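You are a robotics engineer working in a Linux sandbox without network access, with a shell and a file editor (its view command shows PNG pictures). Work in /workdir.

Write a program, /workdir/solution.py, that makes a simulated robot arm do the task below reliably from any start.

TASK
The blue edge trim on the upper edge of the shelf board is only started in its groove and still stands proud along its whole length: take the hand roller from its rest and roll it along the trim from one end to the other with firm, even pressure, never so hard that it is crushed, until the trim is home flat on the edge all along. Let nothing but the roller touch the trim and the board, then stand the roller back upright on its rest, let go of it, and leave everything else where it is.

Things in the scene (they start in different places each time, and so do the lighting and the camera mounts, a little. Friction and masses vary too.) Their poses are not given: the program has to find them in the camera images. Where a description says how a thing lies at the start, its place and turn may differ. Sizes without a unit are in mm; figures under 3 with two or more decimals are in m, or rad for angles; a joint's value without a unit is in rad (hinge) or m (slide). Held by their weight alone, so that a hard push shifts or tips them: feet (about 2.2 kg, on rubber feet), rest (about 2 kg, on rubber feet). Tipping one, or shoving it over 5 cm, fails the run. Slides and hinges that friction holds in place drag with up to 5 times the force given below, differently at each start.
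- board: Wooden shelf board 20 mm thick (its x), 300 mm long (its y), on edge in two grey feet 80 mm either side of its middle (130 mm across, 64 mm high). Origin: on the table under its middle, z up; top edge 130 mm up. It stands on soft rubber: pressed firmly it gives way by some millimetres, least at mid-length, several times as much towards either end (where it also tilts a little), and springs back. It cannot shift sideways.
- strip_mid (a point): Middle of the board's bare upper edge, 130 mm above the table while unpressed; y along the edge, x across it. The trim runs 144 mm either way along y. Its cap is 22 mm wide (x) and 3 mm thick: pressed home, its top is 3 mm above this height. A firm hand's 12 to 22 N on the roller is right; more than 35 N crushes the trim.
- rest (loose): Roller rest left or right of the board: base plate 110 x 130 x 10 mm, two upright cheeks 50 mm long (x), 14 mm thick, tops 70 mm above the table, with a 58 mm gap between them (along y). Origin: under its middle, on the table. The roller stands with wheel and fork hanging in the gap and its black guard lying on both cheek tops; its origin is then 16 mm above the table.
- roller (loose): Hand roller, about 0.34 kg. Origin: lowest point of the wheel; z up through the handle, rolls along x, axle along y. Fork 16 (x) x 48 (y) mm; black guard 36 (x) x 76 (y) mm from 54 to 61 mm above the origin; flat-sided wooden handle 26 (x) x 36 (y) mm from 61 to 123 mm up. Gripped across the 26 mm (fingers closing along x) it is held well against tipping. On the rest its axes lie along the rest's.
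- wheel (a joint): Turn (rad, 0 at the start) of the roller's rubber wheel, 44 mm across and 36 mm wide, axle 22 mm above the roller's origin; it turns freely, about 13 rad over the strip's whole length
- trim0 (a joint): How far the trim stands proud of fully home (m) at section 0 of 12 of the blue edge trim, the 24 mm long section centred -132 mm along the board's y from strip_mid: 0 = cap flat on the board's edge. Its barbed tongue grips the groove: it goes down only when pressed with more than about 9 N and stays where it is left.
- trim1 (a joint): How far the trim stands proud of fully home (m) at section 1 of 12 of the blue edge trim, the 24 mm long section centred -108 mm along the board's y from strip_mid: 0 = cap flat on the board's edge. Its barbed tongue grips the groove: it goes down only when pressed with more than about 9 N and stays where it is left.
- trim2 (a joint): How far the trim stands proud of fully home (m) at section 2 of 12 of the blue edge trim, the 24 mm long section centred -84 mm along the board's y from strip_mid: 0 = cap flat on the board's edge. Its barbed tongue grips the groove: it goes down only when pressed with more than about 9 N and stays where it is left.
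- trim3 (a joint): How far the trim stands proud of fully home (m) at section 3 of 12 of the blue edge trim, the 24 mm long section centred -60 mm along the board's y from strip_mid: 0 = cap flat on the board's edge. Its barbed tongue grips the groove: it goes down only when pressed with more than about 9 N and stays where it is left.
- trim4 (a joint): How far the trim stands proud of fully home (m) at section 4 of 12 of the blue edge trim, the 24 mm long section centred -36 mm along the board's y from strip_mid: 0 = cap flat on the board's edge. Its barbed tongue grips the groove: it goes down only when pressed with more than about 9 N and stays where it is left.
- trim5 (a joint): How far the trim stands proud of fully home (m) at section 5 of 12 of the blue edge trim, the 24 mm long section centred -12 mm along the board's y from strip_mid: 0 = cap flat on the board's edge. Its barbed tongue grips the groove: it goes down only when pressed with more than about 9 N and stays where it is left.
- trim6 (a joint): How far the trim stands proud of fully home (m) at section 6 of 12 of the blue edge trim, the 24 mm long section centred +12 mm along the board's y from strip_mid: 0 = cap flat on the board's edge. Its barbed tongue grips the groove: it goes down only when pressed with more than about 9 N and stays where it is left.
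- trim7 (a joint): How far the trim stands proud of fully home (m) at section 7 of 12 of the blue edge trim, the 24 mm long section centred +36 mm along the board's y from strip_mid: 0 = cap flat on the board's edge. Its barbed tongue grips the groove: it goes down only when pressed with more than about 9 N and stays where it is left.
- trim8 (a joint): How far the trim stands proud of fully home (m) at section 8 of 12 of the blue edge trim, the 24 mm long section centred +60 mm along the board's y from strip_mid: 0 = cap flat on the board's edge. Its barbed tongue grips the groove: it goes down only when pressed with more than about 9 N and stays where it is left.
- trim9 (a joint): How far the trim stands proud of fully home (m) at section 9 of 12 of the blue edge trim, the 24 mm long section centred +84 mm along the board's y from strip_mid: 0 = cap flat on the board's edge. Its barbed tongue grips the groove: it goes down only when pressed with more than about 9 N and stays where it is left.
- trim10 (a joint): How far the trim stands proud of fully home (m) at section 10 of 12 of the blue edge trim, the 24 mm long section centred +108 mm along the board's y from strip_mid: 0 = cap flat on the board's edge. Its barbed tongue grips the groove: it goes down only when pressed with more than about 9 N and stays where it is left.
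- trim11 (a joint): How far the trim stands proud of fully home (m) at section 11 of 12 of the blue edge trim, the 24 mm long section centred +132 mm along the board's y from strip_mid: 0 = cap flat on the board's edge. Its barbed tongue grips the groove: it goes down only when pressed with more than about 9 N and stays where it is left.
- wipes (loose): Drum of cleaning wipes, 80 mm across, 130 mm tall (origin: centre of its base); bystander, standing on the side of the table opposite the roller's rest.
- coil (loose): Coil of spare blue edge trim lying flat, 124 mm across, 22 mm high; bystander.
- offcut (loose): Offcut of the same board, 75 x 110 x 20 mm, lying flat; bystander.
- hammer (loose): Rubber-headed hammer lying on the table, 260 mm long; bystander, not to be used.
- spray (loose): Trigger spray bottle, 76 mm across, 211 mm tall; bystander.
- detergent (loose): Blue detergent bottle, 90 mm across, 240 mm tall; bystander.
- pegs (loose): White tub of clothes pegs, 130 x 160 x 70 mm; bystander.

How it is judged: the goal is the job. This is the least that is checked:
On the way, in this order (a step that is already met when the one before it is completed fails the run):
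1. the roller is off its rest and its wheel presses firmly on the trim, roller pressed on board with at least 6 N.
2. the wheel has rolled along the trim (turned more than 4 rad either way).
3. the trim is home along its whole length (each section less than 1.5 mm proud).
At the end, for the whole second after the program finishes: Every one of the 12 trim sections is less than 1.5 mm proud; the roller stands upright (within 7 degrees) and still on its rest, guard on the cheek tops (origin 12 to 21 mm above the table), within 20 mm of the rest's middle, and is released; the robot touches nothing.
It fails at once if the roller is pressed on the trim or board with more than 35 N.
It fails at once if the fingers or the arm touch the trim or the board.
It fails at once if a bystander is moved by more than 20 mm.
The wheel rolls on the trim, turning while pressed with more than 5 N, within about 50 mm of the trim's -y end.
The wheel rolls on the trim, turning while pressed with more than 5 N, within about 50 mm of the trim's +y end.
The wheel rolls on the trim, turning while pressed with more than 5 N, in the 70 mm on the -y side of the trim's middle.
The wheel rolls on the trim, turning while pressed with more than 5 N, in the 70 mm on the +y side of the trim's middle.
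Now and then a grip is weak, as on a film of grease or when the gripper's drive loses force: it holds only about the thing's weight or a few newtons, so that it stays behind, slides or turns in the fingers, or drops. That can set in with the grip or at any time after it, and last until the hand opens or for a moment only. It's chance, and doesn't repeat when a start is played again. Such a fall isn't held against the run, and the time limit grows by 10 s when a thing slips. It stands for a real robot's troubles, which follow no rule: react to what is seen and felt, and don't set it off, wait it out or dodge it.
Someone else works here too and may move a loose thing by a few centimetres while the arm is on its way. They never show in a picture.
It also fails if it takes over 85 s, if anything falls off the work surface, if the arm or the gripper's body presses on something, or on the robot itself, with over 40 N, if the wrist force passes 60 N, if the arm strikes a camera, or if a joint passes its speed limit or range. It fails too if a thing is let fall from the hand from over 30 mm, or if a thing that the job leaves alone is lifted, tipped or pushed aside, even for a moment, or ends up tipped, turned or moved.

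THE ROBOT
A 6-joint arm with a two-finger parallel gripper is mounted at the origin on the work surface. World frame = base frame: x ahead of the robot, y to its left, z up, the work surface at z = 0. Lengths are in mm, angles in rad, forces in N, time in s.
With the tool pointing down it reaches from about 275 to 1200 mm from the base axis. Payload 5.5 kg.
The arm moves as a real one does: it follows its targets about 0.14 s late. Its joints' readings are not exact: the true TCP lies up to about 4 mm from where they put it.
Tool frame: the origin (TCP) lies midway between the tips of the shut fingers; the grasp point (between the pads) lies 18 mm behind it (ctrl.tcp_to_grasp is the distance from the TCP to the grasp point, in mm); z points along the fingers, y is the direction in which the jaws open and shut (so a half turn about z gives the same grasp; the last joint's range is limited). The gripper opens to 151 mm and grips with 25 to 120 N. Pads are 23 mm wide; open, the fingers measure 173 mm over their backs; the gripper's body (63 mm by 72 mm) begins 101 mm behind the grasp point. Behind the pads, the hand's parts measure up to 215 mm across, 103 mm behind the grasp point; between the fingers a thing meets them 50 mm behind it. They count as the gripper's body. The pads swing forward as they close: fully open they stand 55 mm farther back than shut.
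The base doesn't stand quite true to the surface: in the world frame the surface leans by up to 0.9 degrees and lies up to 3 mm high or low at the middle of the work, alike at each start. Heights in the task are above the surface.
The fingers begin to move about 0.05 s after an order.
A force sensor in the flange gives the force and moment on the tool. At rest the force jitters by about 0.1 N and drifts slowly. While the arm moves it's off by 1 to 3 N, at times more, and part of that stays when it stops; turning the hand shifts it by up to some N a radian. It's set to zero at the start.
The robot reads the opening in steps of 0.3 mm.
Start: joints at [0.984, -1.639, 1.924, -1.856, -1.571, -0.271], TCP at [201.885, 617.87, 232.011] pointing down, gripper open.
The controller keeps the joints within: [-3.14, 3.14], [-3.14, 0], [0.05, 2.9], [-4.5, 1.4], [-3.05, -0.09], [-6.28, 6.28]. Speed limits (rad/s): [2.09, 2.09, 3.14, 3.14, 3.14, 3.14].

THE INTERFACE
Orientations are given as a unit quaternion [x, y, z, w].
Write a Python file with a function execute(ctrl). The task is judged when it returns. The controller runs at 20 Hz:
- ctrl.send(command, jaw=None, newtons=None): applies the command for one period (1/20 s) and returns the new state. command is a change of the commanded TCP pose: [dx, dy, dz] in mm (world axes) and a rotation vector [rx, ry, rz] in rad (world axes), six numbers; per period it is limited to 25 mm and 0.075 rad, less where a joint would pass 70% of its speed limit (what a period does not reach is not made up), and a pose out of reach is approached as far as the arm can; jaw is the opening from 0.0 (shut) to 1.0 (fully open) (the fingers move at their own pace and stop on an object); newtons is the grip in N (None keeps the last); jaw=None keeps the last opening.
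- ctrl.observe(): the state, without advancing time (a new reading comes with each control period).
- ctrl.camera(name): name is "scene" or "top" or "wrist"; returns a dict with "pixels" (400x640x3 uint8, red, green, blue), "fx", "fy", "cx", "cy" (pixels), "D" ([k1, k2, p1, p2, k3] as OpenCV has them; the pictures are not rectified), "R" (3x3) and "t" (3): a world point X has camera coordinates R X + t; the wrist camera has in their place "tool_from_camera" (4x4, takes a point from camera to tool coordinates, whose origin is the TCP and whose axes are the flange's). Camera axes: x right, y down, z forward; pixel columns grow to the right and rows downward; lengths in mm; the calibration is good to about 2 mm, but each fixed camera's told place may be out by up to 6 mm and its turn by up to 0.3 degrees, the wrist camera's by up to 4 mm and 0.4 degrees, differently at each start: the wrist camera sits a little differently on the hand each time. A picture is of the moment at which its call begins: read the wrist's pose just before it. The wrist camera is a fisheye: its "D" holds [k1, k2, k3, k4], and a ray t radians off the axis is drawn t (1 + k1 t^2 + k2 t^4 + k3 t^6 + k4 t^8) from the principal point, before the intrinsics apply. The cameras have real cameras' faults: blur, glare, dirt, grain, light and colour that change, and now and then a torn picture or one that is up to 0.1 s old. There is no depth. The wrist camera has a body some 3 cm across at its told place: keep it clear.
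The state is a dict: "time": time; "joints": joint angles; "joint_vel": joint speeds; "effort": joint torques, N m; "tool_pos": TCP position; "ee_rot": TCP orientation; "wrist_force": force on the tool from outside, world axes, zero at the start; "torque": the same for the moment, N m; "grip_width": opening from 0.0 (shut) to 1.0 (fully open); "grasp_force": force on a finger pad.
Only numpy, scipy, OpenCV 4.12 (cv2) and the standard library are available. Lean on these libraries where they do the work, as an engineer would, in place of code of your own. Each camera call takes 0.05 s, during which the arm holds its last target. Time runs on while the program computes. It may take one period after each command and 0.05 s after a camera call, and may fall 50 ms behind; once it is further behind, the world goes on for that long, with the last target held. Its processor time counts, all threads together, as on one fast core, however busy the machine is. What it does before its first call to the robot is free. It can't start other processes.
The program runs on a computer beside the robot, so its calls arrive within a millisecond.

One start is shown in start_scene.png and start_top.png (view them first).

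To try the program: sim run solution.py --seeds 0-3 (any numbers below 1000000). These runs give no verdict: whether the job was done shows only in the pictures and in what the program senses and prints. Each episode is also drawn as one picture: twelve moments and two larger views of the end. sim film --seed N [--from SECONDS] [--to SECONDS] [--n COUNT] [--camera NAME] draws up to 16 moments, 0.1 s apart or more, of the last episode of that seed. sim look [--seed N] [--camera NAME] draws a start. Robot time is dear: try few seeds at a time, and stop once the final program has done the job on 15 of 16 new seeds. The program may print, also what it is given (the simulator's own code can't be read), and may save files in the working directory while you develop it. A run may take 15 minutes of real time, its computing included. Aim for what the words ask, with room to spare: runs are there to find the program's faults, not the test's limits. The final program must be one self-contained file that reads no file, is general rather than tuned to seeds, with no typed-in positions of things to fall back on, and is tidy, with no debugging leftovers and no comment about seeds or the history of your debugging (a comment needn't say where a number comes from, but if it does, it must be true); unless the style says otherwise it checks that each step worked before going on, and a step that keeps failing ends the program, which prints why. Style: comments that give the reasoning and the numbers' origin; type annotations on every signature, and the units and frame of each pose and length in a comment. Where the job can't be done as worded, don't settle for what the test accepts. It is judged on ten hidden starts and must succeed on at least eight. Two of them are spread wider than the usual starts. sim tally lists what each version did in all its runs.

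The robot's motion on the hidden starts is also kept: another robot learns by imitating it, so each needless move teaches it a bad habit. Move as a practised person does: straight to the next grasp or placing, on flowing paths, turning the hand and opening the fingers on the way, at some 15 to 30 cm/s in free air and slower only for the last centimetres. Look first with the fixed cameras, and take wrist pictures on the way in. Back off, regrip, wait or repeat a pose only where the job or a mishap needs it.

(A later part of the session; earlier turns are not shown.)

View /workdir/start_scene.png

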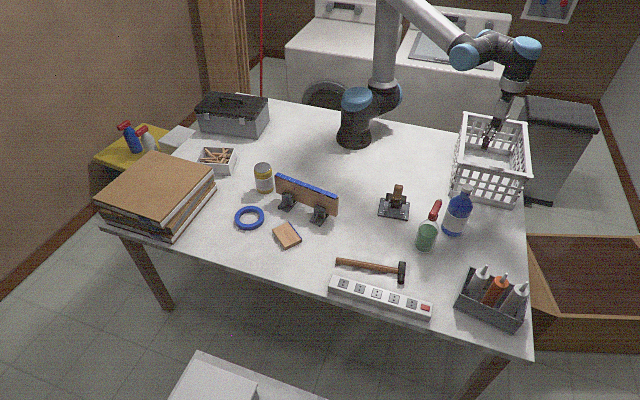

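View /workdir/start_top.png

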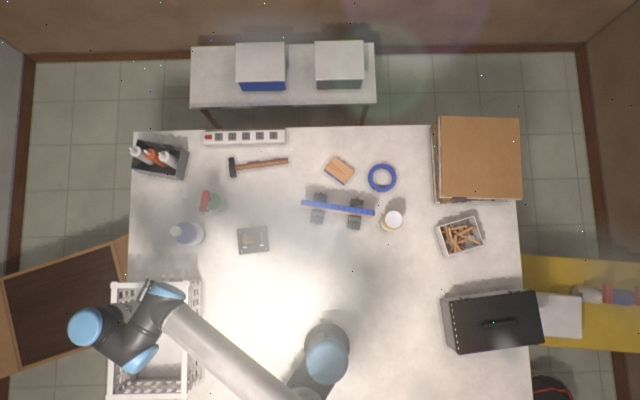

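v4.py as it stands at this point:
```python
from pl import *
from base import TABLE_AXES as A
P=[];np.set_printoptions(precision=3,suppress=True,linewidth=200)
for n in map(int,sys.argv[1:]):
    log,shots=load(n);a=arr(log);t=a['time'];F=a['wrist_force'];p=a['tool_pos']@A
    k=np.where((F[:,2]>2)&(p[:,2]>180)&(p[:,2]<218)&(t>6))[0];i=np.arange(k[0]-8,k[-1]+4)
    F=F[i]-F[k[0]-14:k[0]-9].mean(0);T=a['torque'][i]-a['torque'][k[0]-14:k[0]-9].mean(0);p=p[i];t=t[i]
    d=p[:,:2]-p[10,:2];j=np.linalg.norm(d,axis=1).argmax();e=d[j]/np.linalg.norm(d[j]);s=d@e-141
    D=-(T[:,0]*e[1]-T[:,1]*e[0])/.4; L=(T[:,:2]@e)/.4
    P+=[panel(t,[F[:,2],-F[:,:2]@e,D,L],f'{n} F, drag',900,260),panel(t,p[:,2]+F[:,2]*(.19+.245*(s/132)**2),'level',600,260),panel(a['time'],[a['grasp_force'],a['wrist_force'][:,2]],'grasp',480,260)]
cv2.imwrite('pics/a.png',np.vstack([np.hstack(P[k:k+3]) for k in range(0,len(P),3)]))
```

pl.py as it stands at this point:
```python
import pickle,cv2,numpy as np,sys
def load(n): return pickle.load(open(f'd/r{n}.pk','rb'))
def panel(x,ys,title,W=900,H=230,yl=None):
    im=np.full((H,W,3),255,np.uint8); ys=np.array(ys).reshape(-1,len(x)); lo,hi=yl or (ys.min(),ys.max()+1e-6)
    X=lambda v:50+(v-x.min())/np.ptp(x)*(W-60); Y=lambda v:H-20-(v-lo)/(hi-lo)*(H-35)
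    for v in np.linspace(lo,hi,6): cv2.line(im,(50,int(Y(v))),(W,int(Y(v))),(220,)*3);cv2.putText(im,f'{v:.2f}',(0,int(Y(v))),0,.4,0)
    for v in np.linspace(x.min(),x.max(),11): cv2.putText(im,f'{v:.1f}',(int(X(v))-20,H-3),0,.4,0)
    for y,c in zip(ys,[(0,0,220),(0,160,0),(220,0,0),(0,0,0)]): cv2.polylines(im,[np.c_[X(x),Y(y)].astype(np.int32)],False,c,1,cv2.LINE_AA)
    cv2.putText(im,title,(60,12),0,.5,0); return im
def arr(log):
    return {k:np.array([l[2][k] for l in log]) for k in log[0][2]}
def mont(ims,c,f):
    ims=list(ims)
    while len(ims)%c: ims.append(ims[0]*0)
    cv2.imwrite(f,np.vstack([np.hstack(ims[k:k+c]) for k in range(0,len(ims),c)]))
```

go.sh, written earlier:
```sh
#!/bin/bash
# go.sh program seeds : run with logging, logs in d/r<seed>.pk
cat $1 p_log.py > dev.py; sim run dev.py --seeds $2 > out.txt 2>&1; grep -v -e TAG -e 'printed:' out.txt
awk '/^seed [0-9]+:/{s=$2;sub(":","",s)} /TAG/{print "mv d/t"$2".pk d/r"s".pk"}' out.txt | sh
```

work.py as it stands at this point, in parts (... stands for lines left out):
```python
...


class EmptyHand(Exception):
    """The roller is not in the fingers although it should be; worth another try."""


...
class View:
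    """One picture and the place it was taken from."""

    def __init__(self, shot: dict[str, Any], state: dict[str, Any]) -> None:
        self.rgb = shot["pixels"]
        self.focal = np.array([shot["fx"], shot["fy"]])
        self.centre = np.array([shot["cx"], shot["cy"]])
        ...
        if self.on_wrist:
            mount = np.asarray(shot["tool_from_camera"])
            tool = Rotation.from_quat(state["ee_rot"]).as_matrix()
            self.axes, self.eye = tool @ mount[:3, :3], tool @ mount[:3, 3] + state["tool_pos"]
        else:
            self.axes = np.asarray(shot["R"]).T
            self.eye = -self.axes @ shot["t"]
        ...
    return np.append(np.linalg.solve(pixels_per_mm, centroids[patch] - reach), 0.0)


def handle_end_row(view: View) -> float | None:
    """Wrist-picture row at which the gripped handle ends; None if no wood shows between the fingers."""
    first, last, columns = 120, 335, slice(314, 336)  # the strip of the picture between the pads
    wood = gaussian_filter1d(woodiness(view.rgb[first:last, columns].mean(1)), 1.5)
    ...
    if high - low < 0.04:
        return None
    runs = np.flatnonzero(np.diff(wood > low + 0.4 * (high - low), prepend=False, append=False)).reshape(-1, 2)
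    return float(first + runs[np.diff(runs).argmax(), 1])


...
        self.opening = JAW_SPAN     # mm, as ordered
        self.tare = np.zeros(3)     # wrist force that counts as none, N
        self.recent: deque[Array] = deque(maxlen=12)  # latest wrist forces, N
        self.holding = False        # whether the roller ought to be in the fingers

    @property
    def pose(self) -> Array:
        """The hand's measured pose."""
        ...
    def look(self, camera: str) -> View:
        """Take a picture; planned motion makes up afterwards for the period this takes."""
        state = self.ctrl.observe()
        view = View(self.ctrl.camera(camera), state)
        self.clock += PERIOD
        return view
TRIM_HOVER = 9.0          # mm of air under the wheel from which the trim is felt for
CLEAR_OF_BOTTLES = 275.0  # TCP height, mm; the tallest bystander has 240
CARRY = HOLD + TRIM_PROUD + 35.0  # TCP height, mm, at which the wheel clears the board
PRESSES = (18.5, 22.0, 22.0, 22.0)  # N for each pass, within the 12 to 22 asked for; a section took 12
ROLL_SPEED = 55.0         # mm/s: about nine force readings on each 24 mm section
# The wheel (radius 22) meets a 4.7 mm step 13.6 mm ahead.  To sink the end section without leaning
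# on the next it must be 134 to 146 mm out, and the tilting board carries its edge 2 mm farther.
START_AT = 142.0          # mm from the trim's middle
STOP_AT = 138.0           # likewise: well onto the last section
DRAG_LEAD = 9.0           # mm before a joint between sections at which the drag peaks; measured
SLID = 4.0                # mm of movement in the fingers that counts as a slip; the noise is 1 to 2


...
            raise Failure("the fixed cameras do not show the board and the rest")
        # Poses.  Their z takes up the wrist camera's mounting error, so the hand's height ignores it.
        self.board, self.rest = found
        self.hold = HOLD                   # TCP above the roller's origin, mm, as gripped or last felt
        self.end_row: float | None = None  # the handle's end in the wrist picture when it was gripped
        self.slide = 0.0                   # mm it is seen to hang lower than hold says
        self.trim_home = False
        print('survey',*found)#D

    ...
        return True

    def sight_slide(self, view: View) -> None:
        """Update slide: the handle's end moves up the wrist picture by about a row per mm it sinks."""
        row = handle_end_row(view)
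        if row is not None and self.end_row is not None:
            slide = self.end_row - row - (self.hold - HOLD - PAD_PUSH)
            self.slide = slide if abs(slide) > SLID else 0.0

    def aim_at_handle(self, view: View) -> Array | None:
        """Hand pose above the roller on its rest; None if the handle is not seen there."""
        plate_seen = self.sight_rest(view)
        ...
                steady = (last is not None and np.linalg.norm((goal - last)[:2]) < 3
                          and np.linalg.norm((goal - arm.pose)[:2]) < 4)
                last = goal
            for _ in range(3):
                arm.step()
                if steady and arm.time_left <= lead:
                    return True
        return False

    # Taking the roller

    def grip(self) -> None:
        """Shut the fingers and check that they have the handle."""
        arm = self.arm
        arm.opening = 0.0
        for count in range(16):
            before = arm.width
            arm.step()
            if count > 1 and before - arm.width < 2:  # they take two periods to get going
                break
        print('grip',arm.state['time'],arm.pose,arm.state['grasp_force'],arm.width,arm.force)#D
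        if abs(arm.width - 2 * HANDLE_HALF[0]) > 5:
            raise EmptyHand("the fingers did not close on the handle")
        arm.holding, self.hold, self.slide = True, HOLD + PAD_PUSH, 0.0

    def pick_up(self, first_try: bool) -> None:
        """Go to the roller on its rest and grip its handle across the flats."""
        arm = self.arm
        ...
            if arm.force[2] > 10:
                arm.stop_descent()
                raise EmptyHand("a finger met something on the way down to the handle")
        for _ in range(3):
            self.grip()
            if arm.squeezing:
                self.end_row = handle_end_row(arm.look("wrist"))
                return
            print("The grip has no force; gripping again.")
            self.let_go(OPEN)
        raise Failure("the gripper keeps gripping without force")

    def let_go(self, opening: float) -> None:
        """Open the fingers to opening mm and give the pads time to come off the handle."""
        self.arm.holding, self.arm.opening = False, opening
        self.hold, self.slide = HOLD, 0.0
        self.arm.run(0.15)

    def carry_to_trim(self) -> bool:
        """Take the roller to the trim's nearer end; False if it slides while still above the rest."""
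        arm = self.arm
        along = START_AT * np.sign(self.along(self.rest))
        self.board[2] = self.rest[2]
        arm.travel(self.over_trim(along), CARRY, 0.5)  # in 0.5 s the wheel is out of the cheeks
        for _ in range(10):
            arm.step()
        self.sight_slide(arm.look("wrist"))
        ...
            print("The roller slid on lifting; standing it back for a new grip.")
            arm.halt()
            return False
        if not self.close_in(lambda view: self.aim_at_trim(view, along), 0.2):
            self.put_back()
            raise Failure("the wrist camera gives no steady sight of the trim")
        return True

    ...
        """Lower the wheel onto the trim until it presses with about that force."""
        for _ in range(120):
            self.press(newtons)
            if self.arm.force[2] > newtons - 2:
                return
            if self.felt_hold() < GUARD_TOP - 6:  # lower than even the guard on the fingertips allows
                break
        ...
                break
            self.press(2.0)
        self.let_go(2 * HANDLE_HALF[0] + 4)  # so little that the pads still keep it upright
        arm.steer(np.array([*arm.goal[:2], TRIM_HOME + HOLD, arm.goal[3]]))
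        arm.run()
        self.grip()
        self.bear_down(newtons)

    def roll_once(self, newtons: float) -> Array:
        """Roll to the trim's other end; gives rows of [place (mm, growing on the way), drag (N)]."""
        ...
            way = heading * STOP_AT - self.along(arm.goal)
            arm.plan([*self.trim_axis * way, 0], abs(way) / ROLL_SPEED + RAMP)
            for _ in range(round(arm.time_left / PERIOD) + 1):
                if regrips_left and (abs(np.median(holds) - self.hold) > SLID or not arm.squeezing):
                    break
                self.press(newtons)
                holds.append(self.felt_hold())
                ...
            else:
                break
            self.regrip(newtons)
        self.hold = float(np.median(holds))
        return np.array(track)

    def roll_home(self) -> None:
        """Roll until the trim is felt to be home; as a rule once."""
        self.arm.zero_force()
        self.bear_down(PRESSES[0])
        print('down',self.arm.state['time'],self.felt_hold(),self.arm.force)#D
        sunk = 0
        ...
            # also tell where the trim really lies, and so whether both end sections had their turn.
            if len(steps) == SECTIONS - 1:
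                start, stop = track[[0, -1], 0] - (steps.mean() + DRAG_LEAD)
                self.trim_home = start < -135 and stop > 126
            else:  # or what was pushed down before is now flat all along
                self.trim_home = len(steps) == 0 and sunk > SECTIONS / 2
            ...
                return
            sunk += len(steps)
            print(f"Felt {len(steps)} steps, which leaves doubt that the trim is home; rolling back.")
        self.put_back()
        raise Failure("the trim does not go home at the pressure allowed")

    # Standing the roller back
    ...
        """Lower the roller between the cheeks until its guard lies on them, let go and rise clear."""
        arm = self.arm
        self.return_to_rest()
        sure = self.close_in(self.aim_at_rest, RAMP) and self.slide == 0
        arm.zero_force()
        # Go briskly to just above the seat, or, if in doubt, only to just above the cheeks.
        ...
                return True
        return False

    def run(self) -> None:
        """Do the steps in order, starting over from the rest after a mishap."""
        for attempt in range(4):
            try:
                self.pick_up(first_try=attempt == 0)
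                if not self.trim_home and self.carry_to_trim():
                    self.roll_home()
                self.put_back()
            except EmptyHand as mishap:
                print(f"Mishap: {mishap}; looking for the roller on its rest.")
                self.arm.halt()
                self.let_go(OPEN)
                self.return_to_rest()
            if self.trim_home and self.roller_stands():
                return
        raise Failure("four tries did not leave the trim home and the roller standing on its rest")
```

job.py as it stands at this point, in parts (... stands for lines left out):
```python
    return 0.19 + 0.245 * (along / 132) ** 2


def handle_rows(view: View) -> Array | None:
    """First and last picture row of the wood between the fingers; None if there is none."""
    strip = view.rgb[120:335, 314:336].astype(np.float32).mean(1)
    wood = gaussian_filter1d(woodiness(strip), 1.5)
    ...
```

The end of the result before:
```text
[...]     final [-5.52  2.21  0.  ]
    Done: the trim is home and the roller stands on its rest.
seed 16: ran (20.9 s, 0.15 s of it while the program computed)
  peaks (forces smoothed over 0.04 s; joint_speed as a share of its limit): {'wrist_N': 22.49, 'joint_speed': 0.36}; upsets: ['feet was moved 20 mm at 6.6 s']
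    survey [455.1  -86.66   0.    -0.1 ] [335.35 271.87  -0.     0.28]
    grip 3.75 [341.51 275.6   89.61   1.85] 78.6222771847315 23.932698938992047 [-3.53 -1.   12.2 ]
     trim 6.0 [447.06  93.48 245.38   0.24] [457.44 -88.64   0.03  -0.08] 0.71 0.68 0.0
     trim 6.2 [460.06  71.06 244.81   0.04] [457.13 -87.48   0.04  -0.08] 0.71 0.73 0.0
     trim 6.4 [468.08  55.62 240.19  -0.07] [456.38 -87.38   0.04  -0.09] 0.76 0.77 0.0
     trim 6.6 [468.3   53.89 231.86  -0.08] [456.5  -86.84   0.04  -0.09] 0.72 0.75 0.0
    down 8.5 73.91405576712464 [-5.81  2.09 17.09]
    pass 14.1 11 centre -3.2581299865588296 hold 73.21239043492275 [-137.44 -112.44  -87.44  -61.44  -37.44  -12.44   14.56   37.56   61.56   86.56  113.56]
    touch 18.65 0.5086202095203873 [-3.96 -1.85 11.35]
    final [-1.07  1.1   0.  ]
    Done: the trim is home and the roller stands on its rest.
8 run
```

```bash
cd /workdir; awk '/^seed 1[05]:/{p=1} /^seed 1[16]:/{p=0} p' out.txt | grep -e '  rest' -e handle; python3 v4.py 10 13 15 16; python3 - <<'E'
from pl import *
I=[]
for n,ts in ((13,(5.62,5.83,6.83)),(16,(6.6,15.5,99)),(15,(18.4,18.9,99)),(10,(2.3,3.8,99))):
    log,shots=load(n)
    for t in ts:
        s=min(shots,key=lambda s:abs(s[1]['time']-t));I.append(s[2]['pixels'][...,::-1])
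mont(I,3,'pics/b.png')
E
```

View /workdir/pics/a.png

View /workdir/pics/b.png

```text
     rest 1.95 [448.91 371.68 273.63   1.79] [472.54 339.8   -1.13   0.26] 0.93 0.69 0.0
        handle [1.81 3.29 0.  ]
     rest 2.15 [469.34 351.38 260.78   1.83] [471.71 340.55  -2.84   0.27] 0.99 0.94 0.0
        handle [2.45 1.75 0.  ]
     rest 2.35 [473.63 344.88 233.93   1.83] [471.63 340.97  -1.72   0.28] 1.0 0.89 0.0
        handle [2.43 1.74 0.  ]
     rest 17.95 [487.17 255.32 245.42   1.51] [470.04 342.11  -1.69   0.28] 0.86 0.49 0.0
     rest 18.15 [478.72 302.24 244.22   1.7 ] [471.11 341.82  -1.68   0.28] 0.77 0.47 0.0
     rest 18.35 [471.88 335.8  231.42   1.83] [471.67 341.12  -1.67   0.27] 0.77 0.49 0.0
     rest 18.55 [471.   341.67 205.23   1.85] [471.93 341.28  -1.66   0.27] 0.79 0.53 0.0
     rest 21.2 [472.1  341.28 161.47   1.84] [472.01 341.58   2.82   0.27] 0.84 0.69 0.0
     rest 4.28 [ 394.06 -369.65  273.62    1.44] [ 387.17 -412.01    3.03   -0.12] 0.86 0.75 0.0
        handle [3.45 0.38 0.  ]
     rest 4.48 [ 392.73 -400.06  260.45    1.44] [ 387.22 -412.08    3.04   -0.12] 0.94 0.92 0.0
        handle [ 4.79 -2.48  0.  ]
     rest 4.68 [ 391.45 -410.07  233.43    1.45] [ 387.4  -412.04    3.13   -0.12] 0.95 0.93 0.0
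        handle [ 4.69 -2.33  0.  ]
     rest 4.88 [ 391.55 -414.44  203.56    1.45] [ 387.58 -412.38    2.01   -0.12] 0.89 0.9 0.0
        handle [ 4.68 -1.54  0.  ]
     rest 18.53 [ 408.46 -329.82  245.47    1.18] [ 278.08 -430.63    2.01    0.4 ] 0.25 0.0 0.0
     rest 18.73 [ 396.78 -376.47  244.04    1.33] [ 387.92 -413.12    2.01   -0.09] 0.54 0.33 0.0
     rest 18.93 [ 389.09 -407.29  230.4     1.43] [ 386.48 -411.64    2.02   -0.14] 0.7 0.57 -48.5
     rest 19.13 [ 387.87 -412.81  203.6     1.47] [ 387.29 -411.62    2.03   -0.12] 0.7 0.54 -48.5
     rest 29.18 [ 387.49 -412.03  161.4     1.45] [ 388.12 -411.65    4.29   -0.12] 0.76 0.69 0.0
```

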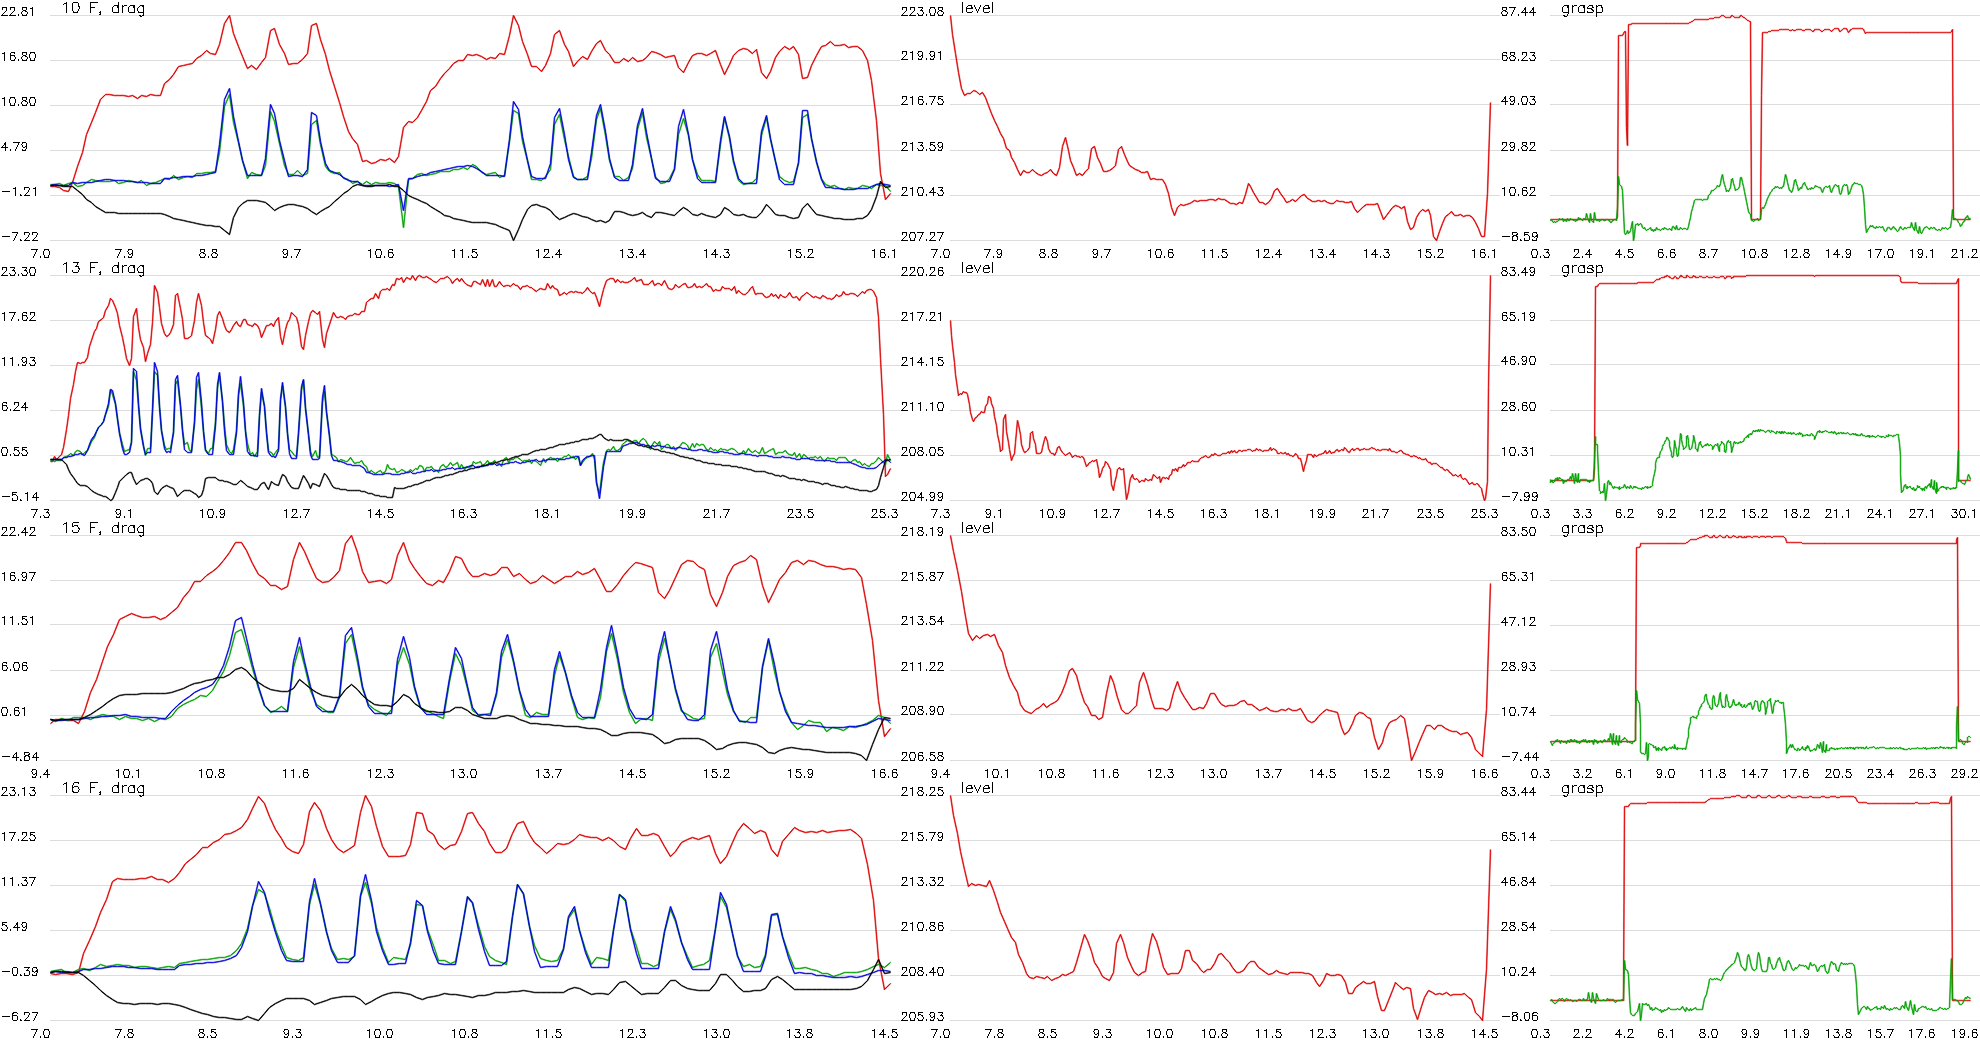

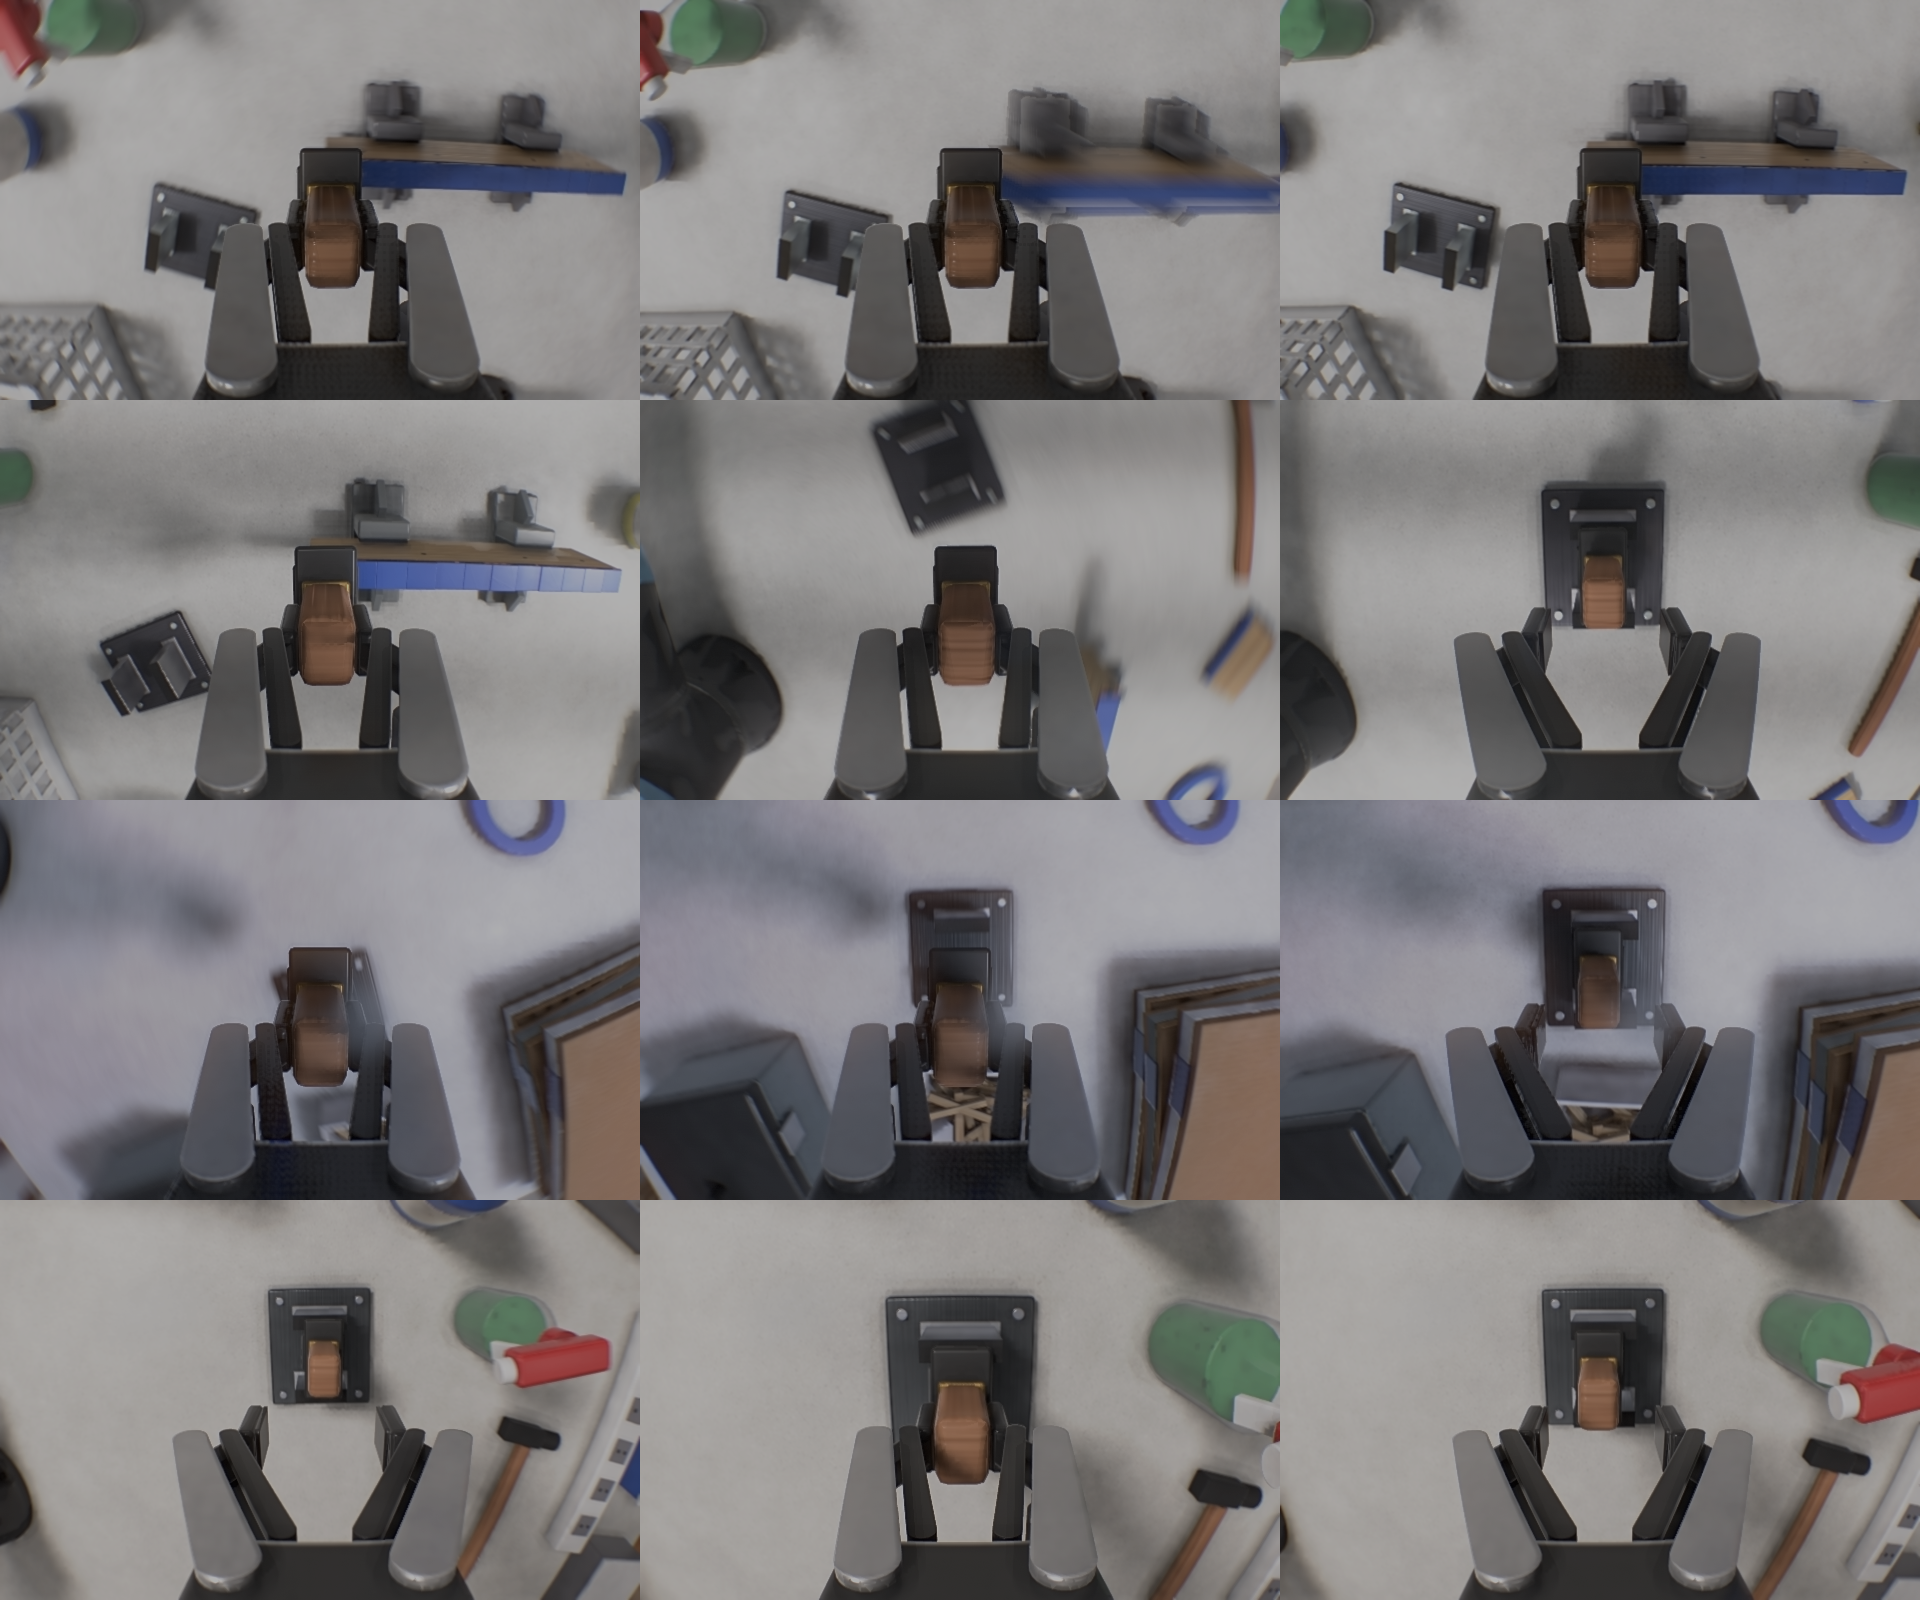

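```bash
cd /workdir; python3 - <<'E'
v=open('work.py').read()
def rep(x,y):
    global v
    assert v.count(x)==1,x
    v=v.replace(x,y)
def span(a,b,y): rep(v[v.index(a):v.index(b,v.index(a))],y)
v=v.replace('EmptyHand','Mishap')
rep("The roller is not in the fingers although it should be; worth another try.","Taking or holding the roller went wrong in a way that is worth another try.")
rep('''state: dict[str, Any]) -> None:
''','''state: dict[str, Any], shift: float) -> None:
        """shift: how far (mm, along the tool's y) the wrist camera sits from its told place."""
''')
rep('''            self.axes, self.eye = tool @ mount[:3, :3], tool @ mount[:3, 3] + state["tool_pos"]
''','''            self.axes = tool @ mount[:3, :3]
            self.eye = tool @ (mount[:3, 3] + [0, shift, 0]) + state["tool_pos"]
''')
rep("camera(camera), state)","camera(camera), state, self.camera_shift)")
rep("ought to be in the fingers\n","ought to be in the fingers\n        self.camera_shift = 0.0     # wrist camera's mounting error along the tool's y, mm\n")
rep('''def handle_end_row(view: View) -> float | None:
    """Wrist-picture row at which the gripped handle ends; None if no wood shows between the fingers."""''','''def handle_rows(view: View) -> Array | None:
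    """Wrist-picture rows of the gripped handle's foot and end; None if no wood shows there."""''')
rep("float(first + runs[np.diff(runs).argmax(), 1])","first + runs[np.diff(runs).argmax()]")
span("        self.hold = HOLD     ","        self.trim_home = False",'''        self.hold = HOLD                # TCP above the roller's origin, mm, as gripped or last felt
        self.rows: Array | None = None  # handle_rows() when the roller was picked up
        self.slide = 0.0                # mm that it is seen to hang lower than hold says
''')
span('''        """Update slide:''',"    def aim_at_handle",'''        """Update slide from where the handle shows between the fingers."""
        rows = handle_rows(view)
        if rows is None or self.rows is None:
            return
        rows_per_mm = np.array([0.5, 1.0])  # of foot and end, from the camera's slant and distance
        foot, end = (self.rows - rows) / rows_per_mm - (self.hold - HOLD - PAD_PUSH)
        if end > -15:
            self.slide = end if abs(end) > SLID else 0.0
        else:  # the guard allows no such rise: wood on the table has merged with the handle's end
            self.slide = foot if foot > 2 * SLID else 0.0

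''')
span('''        for _ in range(3):
            self.grip()''',"    def let_go",'''        for _ in range(3):
            self.grip()
            if arm.squeezing:
                self.inspect_grasp()
                return
            print("The grip has no force; gripping again.")
            self.let_go(OPEN)
        raise Failure("the gripper keeps gripping without force")

    def inspect_grasp(self) -> None:
        """Check that the rest has stayed put, and note how the fresh grip looks."""
        arm = self.arm
        view, expected = arm.look("wrist"), self.rest
        if self.sight_rest(view) and np.linalg.norm((self.rest - expected)[:2]) > 10:
            raise Mishap("the rest was moved at the last moment")
        self.rows = handle_rows(view)
        # The fingers centre the handle, so whatever offset shows between them is the camera's own.
        offset = handle_offset(view, arm.pose - [0, 0, SEATED + self.hold, np.pi / 2])
        print('shift',offset)#D
        if offset is not None and abs(offset[0]) < 7:
            arm.camera_shift -= offset[0]

''')
span('''        if not self.close_in(lambda view''',"    # Rolling",'''        self.touch_down(along)
        return True

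    def touch_down(self, along: float) -> None:
        """Set the wheel lightly on the trim, along mm from its middle."""
        arm = self.arm
        for _ in range(3):
            if not self.close_in(lambda view: self.aim_at_trim(view, along), 0.2):
                continue
            arm.zero_force()
            while arm.force[2] < 3 and self.felt_hold() > self.hold:
                self.press(PRESSES[0])
            for _ in range(2):  # the board can be moved until the wheel is on it, so look once more
                goal = self.aim_at_trim(arm.look("wrist"), along)
                if goal is not None and np.linalg.norm((goal - arm.goal)[:2]) < 6:
                    return
            print("The board is no longer where it was; aiming again.")
            arm.plan([0, 0, 25, 0], 0.5)
            arm.run()
        raise Failure("the wrist camera gives no steady sight of the trim")

''')
rep("Take the roller to the trim's nearer end;","Set the roller on the trim's nearer end;")
rep('''            if self.arm.force[2] > newtons - 2:
''','''            if self.arm.force[2] > (newtons - 2 if self.arm.squeezing else 3):  # a limp grip is renewed first
''')
rep('''arm.goal[3]]))
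        arm.run()
        self.grip()''','''arm.goal[3]]))
        while arm.time_left > 0 and arm.force[2] < 10:
            arm.step()
        arm.halt()
        self.grip()''')
rep('''                if regrips_left and (abs(np.median(holds) - self.hold) > SLID or not arm.squeezing):
''','''                # Riding up shows a weak grip; hanging a little low from an earlier slip does no harm.
                if regrips_left and not (-SLID < np.median(holds) - self.hold < 2 * SLID and arm.squeezing):
''')
rep("        self.hold = float(np.median(holds))\n","        self.hold, self.slide = float(np.median(holds)), 0.0\n")
rep("        self.arm.zero_force()\n        self.bear_down","        self.bear_down")
rep('''        self.put_back()
        raise Failure("the trim does''','''        raise Failure("the trim does''')
rep("start < -135","start < -137")
rep("(18.5, 22.0","(19.5, 22.0")
span("# The wheel (radius 22)","STOP_AT",'''# The wheel (radius 22) meets a 4.7 mm step 13.6 mm ahead.  To sink the end section without leaning
# on the next it must be over 134 mm out, and the tilting board carries its edge 3 mm farther still.
# A few millimetres past the end do no harm: the wheel then presses the section's corner.
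CLEAR_START = 137.0       # mm from the trim's middle, at least
START_AT = 145.0          # likewise, as aimed for
''')
rep("start < -137","start < -CLEAR_START")
rep("self.close_in(self.aim_at_rest, RAMP)","self.close_in(self.aim_at_rest, 0.3)")
rep('''                if not self.trim_home and self.carry_to_trim():
                    self.roll_home()
                self.put_back()
''','''                self.use_roller()
''')
rep('''                self.arm.halt()
                self.let_go(OPEN)
                self.return_to_rest()
''','''                self.back_off()
''')
rep('''    def run(self) -> None:
        """Do the steps''','''    # The whole

    def use_roller(self) -> None:
        """Roll the trim home if that is still to do; stand the roller back whether or not it worked."""
        try:
            if not self.trim_home and self.carry_to_trim():
                self.roll_home()
        except Failure:
            self.arm.halt()
            self.put_back()
            self.arm.run()
            raise
        self.put_back()

    def back_off(self) -> None:
        """Open the hand, rise straight up clear of the handle and head for above the rest."""
        arm = self.arm
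        arm.halt()
        self.let_go(OPEN)
        rise = self.over_rest(HOVER)[2] - arm.goal[2]
        if rise > 0:
            arm.plan([0, 0, rise, 0], rise / CRUISE + RAMP)
            arm.run()
        self.return_to_rest()

    def run(self) -> None:
        """Do the steps''')
open('work.py','w').write(v)
E
cat > inj.py <<'E'

# fault injection for exercising the recovery paths (development only)
_e0=execute
class _F:
    def __init__(s,c,mode): s.c=c;s.mode=mode;s.n=0;s.on=False;s.done=False
    def observe(s): return s.c.observe()
    def camera(s,n): return s.c.camera(n)
    def send(s,cmd,jaw=None,newtons=None):
        st=s.c.observe()
        if st['grasp_force']>40 or s.n: s.n+=1
        if not s.done:
            if s.mode==0 and s.n>=4:
                if jaw>0 or st['tool_pos'][2]>145: s.done=True
                else: jaw=28/151
            if s.mode==1 and s.n>=4:
                if st['tool_pos'][2]>95: s.done=True
                else: jaw=27/151
            if s.mode==2 and s.n==25: jaw=26.5/151
            if s.mode==3 and s.n>200 and st['tool_pos'][2]>240: jaw=26.5/151;s.done=True
        return s.c.send(cmd,jaw,newtons)
def execute(ctrl): _e0(_F(ctrl,MODE))
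E
i=0; for s in 1 2 4 7; do (cat work.py inj.py; echo MODE=$i) > w2.py; ./go.sh w2.py $s | grep -v -e '  handle' -e drawn; i=$((i+1)); done
```

```text
seed 1: ran (23.27 s, 0.12 s of it while the program computed)
  peaks (forces smoothed over 0.04 s; joint_speed as a share of its limit): {'wrist_N': 24.24, 'joint_speed': 0.32}
    survey [528.7   11.49   0.     0.27] [452.18 268.08   0.    -0.06]
     rest 2.07 [430.12 299.44 274.01   1.48] [456.44 253.47   3.79  -0.09] 0.8 0.81 0.0
     rest 2.27 [448.38 273.87 262.45   1.5 ] [455.53 252.77  -0.02  -0.07] 0.97 0.93 0.0
     rest 2.47 [454.46 259.64 236.31   1.49] [455.27 252.81  -0.31  -0.07] 0.98 0.93 0.0
     rest 2.67 [456.36 250.22 206.38   1.49] [455.15 253.25   0.12  -0.07] 0.98 0.88 0.0
    grip 4.0667 [457.64 249.45  89.91   1.5 ] 78.46501693249878 23.932698938992047 [-3.78 -1.26 15.23]
     rest 4.07 [457.64 249.45  89.91   1.5 ] [455.42 254.2    0.12  -0.07] 0.62 0.57 0.0
    shift [-3.25  2.34  0.  ]
    The roller slid on lifting; standing it back for a new grip.
     rest 4.62 [456.68 249.38 131.3    1.5 ] [459.08 253.38   0.17  -0.07] 0.69 0.62 49.0
    Mishap: the roller slid out of the fingers; looking for the roller on its rest.
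     rest 5.07 [458.   249.93 174.56   1.5 ] [458.47 253.36   2.38  -0.07] 0.86 0.79 0.0
     rest 5.27 [458.15 250.32 174.83   1.5 ] [458.59 253.43   2.49  -0.07] 0.89 0.83 0.0
    grip 6.6667 [457.28 251.27  89.43   1.5 ] 78.88120114591175 23.932698938992047 [-5.05 -1.49 11.34]
     rest 6.67 [457.28 251.27  89.43   1.5 ] [458.93 254.14   2.47  -0.07] 0.61 0.57 0.0
    shift [0.12 0.35 0.  ]
     trim 8.32 [480.9  178.65 245.32   0.61] [537.51  -4.85   2.48   0.3 ] 0.85 0.58 0.0
     trim 8.52 [486.34 162.29 244.74   0.41] [535.99  -5.05   2.48   0.29] 0.84 0.7 0.0
     trim 8.72 [491.97 143.89 239.97   0.3 ] [534.53  -4.93   2.48   0.28] 0.8 0.82 0.0
     trim 8.92 [494.5  134.49 231.59   0.3 ] [534.51  -5.13   2.48   0.28] 0.78 0.75 0.0
     trim 9.77 [494.81 134.6  209.36   0.28] [534.86  -5.6    2.48   0.27] 0.74 0.65 0.0
    down 10.7667 73.7157433405142 [-4.16 -0.06 17.89]
    pass 16.4167 11 centre -3.9897608897842254 hold 73.20568186065717 [-139.54 -113.54  -88.54  -62.54  -38.54  -11.54   13.46   37.46   62.46   87.46  110.46]
     rest 18.22 [483.3  169.63 245.37   1.24] [457.5  253.97   2.51  -0.06] 0.85 0.4 0.0
     rest 18.42 [469.85 216.71 244.16   1.38] [454.84 262.65   2.53  -0.05] 0.72 0.42 0.0
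     rest 18.62 [459.76 248.25 231.42   1.49] [457.88 256.8    2.54  -0.06] 0.65 0.53 0.0
     rest 18.82 [456.21 258.94 204.93   1.52] [458.87 253.51   2.55  -0.07] 0.74 0.51 0.0
     rest 19.02 [456.74 258.49 178.24   1.52] [459.03 253.41   2.56  -0.07] 0.72 0.58 0.0
     rest 19.22 [458.02 254.5  165.4    1.5 ] [458.8  253.48   2.55  -0.07] 0.71 0.68 0.0
    touch 21.0167 0.3807393531389067 [-2.33 -1.58  7.63]
     rest 21.92 [459.31 253.59 161.36   1.5 ] [458.31 253.37   2.02  -0.07] 0.88 0.71 0.0
    final [-0.2  -0.21  0.  ]
    Done: the trim is home and the roller stands on its rest.
1 run
seed 2: ran (44.28 s, 0.12 s of it while the program computed)
  peaks (forces smoothed over 0.04 s; joint_speed as a share of its limit): {'wrist_N': 23.13, 'joint_speed': 0.32}
    survey [506.03 -96.27   0.    -0.24] [427.69 270.78  -0.    -0.36]
     rest 2.02 [408.05 301.59 273.83   1.22] [422.47 259.41 -16.03  -0.36] 0.87 0.56 0.0
     rest 2.23 [424.35 276.24 261.71   1.21] [420.49 259.59  -7.16  -0.36] 0.98 0.86 0.0
     rest 2.42 [425.12 264.13 235.17   1.21] [421.27 263.31  -4.12  -0.35] 0.99 0.86 0.0
    grip 3.875 [422.39 263.91  89.45   1.22] 78.29748363252293 23.932698938992047 [-7.37 -0.24 12.97]
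     rest 3.88 [422.39 263.91  89.45   1.22] [420.66 262.47  -4.09  -0.36] 0.61 0.54 0.0
    shift [0.55 0.96 0.  ]
    The roller slid on lifting; standing it back for a new grip.
     rest 4.42 [421.8  263.65 130.96   1.22] [420.78 265.11  -4.08  -0.35] 0.72 0.69 23.0
     rest 4.72 [421.92 263.72 166.77   1.22] [420.   264.67  -4.05  -0.36] 0.73 0.65 22.0
    touch 13.925 0.17931848316638366 [-4.25 -1.44  9.4 ]
     rest 14.07 [419.95 264.66 112.27   1.21] [419.76 262.38  -0.4   -0.36] 0.62 0.46 0.0
     rest 14.28 [419.89 264.76 113.33   1.21] [419.71 262.52  -0.99  -0.36] 0.69 0.53 0.0
    grip 15.675 [420.57 266.23  89.44   1.21] 78.68623022695601 23.932698938992047 [-7.24 -1.29 14.37]
     rest 15.68 [420.57 266.23  89.44   1.21] [420.99 265.7   -1.01  -0.36] 0.61 0.54 0.0
    shift [ 0.2  -0.44  0.  ]
    The roller slid on lifting; standing it back for a new grip.
     rest 16.23 [419.99 266.05 130.95   1.21] [419.55 262.54  -1.03  -0.36] 0.7 0.62 14.0
     rest 16.52 [420.27 265.89 166.58   1.21] [420.88 264.99  -1.04  -0.35] 0.73 0.68 14.0
    touch 25.875 -0.9909429751170364 [-2.15 -0.82  6.08]
     rest 26.02 [420.84 264.98 103.14   1.22] [420.78 265.83  -0.93  -0.36] 0.57 0.53 0.0
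     rest 26.23 [420.77 264.97 104.31   1.22] [420.83 265.73  -0.82  -0.35] 0.63 0.57 0.0
    grip 27.625 [421.   265.07  89.41   1.22] 78.64050507545471 23.932698938992047 [-7.85 -2.   14.31]
     rest 27.62 [421.   265.07  89.41   1.22] [420.79 265.77  -0.84  -0.36] 0.61 0.54 0.0
    shift [-0.02 -0.32  0.  ]
     trim 29.43 [509.04 103.05 245.37   0.14] [498.17 -98.17  -0.82  -0.23] 0.97 0.55 0.0
     trim 29.62 [525.19  72.78 245.07  -0.06] [ 494.82 -105.24   -0.82   -0.25] 0.94 0.63 0.0
     trim 29.82 [532.29  48.03 241.38  -0.2 ] [ 495.02 -104.51   -0.82   -0.24] 0.82 0.8 0.0
     trim 30.02 [530.47  38.44 233.44  -0.24] [ 495.07 -104.17   -0.81   -0.25] 0.8 0.7 0.0
     trim 30.88 [530.    36.24 210.41  -0.24] [ 495.3  -104.36   -0.79   -0.25] 0.78 0.55 0.0
    down 31.875 73.73019626212405 [-4.31  2.84 17.56]
    pass 37.525 11 centre -5.5453742260511145 hold 72.89104966103864 [-140.91 -114.91  -89.91  -63.91  -38.91  -13.91   11.09   36.09   61.09   84.09  110.09]
     rest 39.67 [427.82 179.23 245.4    0.97] [419.18 264.5   -0.86  -0.34] 0.88 0.4 0.0
     rest 39.88 [423.98 227.94 244.12   1.11] [420.71 264.46  -0.88  -0.34] 0.7 0.39 0.0
     rest 40.08 [420.43 258.91 230.9    1.21] [420.41 263.38  -0.89  -0.34] 0.74 0.5 0.0
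     rest 40.27 [420.44 264.25 204.08   1.23] [419.9  261.61  -0.9   -0.35] 0.78 0.61 0.0
    touch 42.025 0.7050483959207128 [-1.74 -0.74  4.97]
     rest 42.92 [420.34 261.73 161.34   1.22] [419.71 262.39  -1.05  -0.36] 0.82 0.65 0.0
    final [ 0.24 -1.26  0.  ]
    Done: the trim is home and the roller stands on its rest.
1 run
seed 4: ran (20.46 s, 0.16 s of it while the program computed)
  peaks (forces smoothed over 0.04 s; joint_speed as a share of its limit): {'wrist_N': 21.97, 'joint_speed': 0.3}
    survey [553.64   1.58   0.    -0.26] [469.17 335.1   -0.    -0.27]
     rest 1.96 [442.28 363.88 274.1    1.3 ] [474.6  337.19  -0.93  -0.25] 0.89 0.81 0.0
     rest 2.16 [464.54 341.   262.99   1.3 ] [474.51 334.01  -8.14  -0.25] 0.99 0.97 0.0
     rest 2.36 [474.62 336.15 236.97   1.31] [474.19 334.76  -6.16  -0.25] 0.99 1.0 0.0
    grip 3.8083 [477.36 335.23  89.57   1.32] 78.64442924429483 23.932698938992047 [-2.65 -2.72  9.62]
     rest 3.81 [477.36 335.23  89.57   1.32] [474.24 336.06  -6.13  -0.25] 0.62 0.64 0.0
    shift [-0.5   3.83  0.  ]
     trim 5.71 [562.9  188.65 245.37   0.12] [555.24  -8.52  -6.11  -0.28] 0.92 0.55 0.0
     trim 5.91 [577.37 163.89 245.05  -0.08] [559.2   -7.79  -6.11  -0.23] 0.85 0.7 0.0
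     trim 6.11 [591.21 139.13 241.25  -0.24] [557.86  -7.35  -6.11  -0.24] 0.8 0.73 0.0
     trim 6.31 [593.28 132.79 233.2   -0.25] [557.76  -7.23  -6.1   -0.24] 0.79 0.77 0.0
     trim 7.16 [592.4  133.37 210.46  -0.23] [556.86 -11.4   -6.1   -0.24] 0.8 0.67 0.0
    down 8.2083 74.23560208309192 [-3.63  2.56 17.65]
    pass 13.9083 11 centre -11.094877910957031 hold 72.0078996022749 [-145.37 -120.37  -94.37  -70.37  -45.37  -18.37    4.63   29.63   54.63   80.63  103.63]
     rest 16.01 [482.41 257.15 245.46   1.06] [473.2  337.02  -6.1   -0.24] 0.87 0.36 0.0
     rest 16.21 [477.62 304.94 243.32   1.22] [474.28 336.37  -6.09  -0.25] 0.71 0.51 0.0
     rest 16.41 [474.21 332.62 227.71   1.31] [474.28 335.18  -6.09  -0.25] 0.73 0.6 0.0
     rest 16.61 [474.17 336.35 199.74   1.32] [474.42 335.04  -6.09  -0.26] 0.78 0.6 0.0
    touch 18.2083 1.782490748634629 [-1.58 -2.01  6.65]
     rest 19.11 [474.72 335.34 161.4    1.32] [474.55 335.35  -1.81  -0.25] 0.86 0.72 0.0
    final [-0.48  2.13  0.  ]
    Done: the trim is home and the roller stands on its rest.
1 run
seed 7: ran (33.18 s, 0.13 s of it while the program computed)
  peaks (forces smoothed over 0.04 s; joint_speed as a share of its limit): {'wrist_N': 23.4, 'joint_speed': 0.34}
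    survey [665.24  67.14   0.    -0.16] [597.06 352.21  -0.     0.26]
     rest 2.28 [571.6  369.53 273.12   1.79] [599.33 351.62  -0.91   0.26] 0.93 0.72 0.0
     rest 2.48 [593.56 354.87 259.01   1.82] [599.95 351.04  -0.3    0.26] 1.0 0.89 0.0
     rest 2.68 [598.42 349.89 231.45   1.83] [599.64 351.3   -0.16   0.27] 1.0 0.85 0.0
    grip 4.0833 [599.49 348.56  89.69   1.84] 79.11172882239043 23.932698938992047 [-3.1  -1.12  9.71]
     rest 4.08 [599.49 348.56  89.69   1.84] [599.47 353.52  -0.15   0.27] 0.63 0.64 0.0
    shift [-0.44  3.56  0.  ]
    The roller slid on lifting; standing it back for a new grip.
     rest 4.63 [598.55 348.3  130.86   1.84] [599.8  352.32  -0.14   0.26] 0.74 0.67 13.0
     rest 4.93 [598.94 348.84 166.54   1.84] [600.14 352.35  -0.13   0.26] 0.74 0.69 13.0
    touch 14.1833 -0.18451747695007725 [-2.91 -2.04  8.04]
     rest 14.33 [599.75 352.3  102.9    1.83] [600.12 353.05   1.03   0.26] 0.57 0.58 0.0
     rest 14.53 [599.62 352.49 104.07   1.83] [599.95 353.21   1.94   0.26] 0.6 0.62 0.0
     rest 14.73 [599.33 354.65 118.65   1.83] [599.9  353.62   1.97   0.27] 0.68 0.62 0.0
    grip 16.1333 [598.1  356.44  89.56   1.84] 79.2676747011501 23.932698938992047 [-2.68 -0.69  8.71]
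     rest 16.13 [598.1  356.44  89.56   1.84] [599.93 354.15   1.96   0.27] 0.59 0.61 0.0
    shift [-0.07 -0.48  0.  ]
     trim 18.38 [670.92 238.28 245.32   0.22] [665.45  62.24   1.96  -0.16] 0.86 0.58 5.0
     trim 18.58 [679.99 223.52 245.18   0.02] [665.23  62.8    1.96  -0.16] 0.83 0.65 5.0
     trim 18.78 [686.75 209.3  244.46  -0.13] [665.65  63.22   1.97  -0.16] 0.8 0.78 5.0
     trim 18.98 [687.97 205.63 238.28  -0.16] [665.84  63.34   1.98  -0.16] 0.79 0.8 5.0
     trim 19.98 [688.29 206.44 212.48  -0.16] [666.35  64.41   1.99  -0.16] 0.76 0.67 5.0
    down 20.9833 77.70168340887335 [-4.23  1.79 18.09]
    pass 26.5833 11 centre -2.243390317799559 hold 76.663744977943 [-137.06 -112.06  -87.06  -62.06  -35.06  -10.06   14.94   38.94   63.94   88.94  112.94]
     rest 28.58 [608.32 272.39 245.37   1.46] [597.98 351.32   1.96   0.29] 0.88 0.5 0.0
     rest 28.78 [603.93 314.8  244.45   1.66] [598.9  352.76   1.97   0.28] 0.75 0.46 0.0
     rest 28.98 [599.48 345.91 232.65   1.82] [599.52 352.55   1.97   0.27] 0.78 0.44 0.0
     rest 29.18 [598.78 352.2  207.35   1.85] [596.99 351.64   1.98   0.24] 0.79 0.39 0.0
    touch 30.9333 0.8340917655300046 [-3.64 -2.23  8.24]
     rest 31.83 [597.37 351.77 161.56   1.81] [599.96 352.67   2.6    0.26] 0.86 0.71 0.0
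    final [-3.49 -1.21  0.  ]
    Done: the trim is home and the roller stands on its rest.
1 run
```

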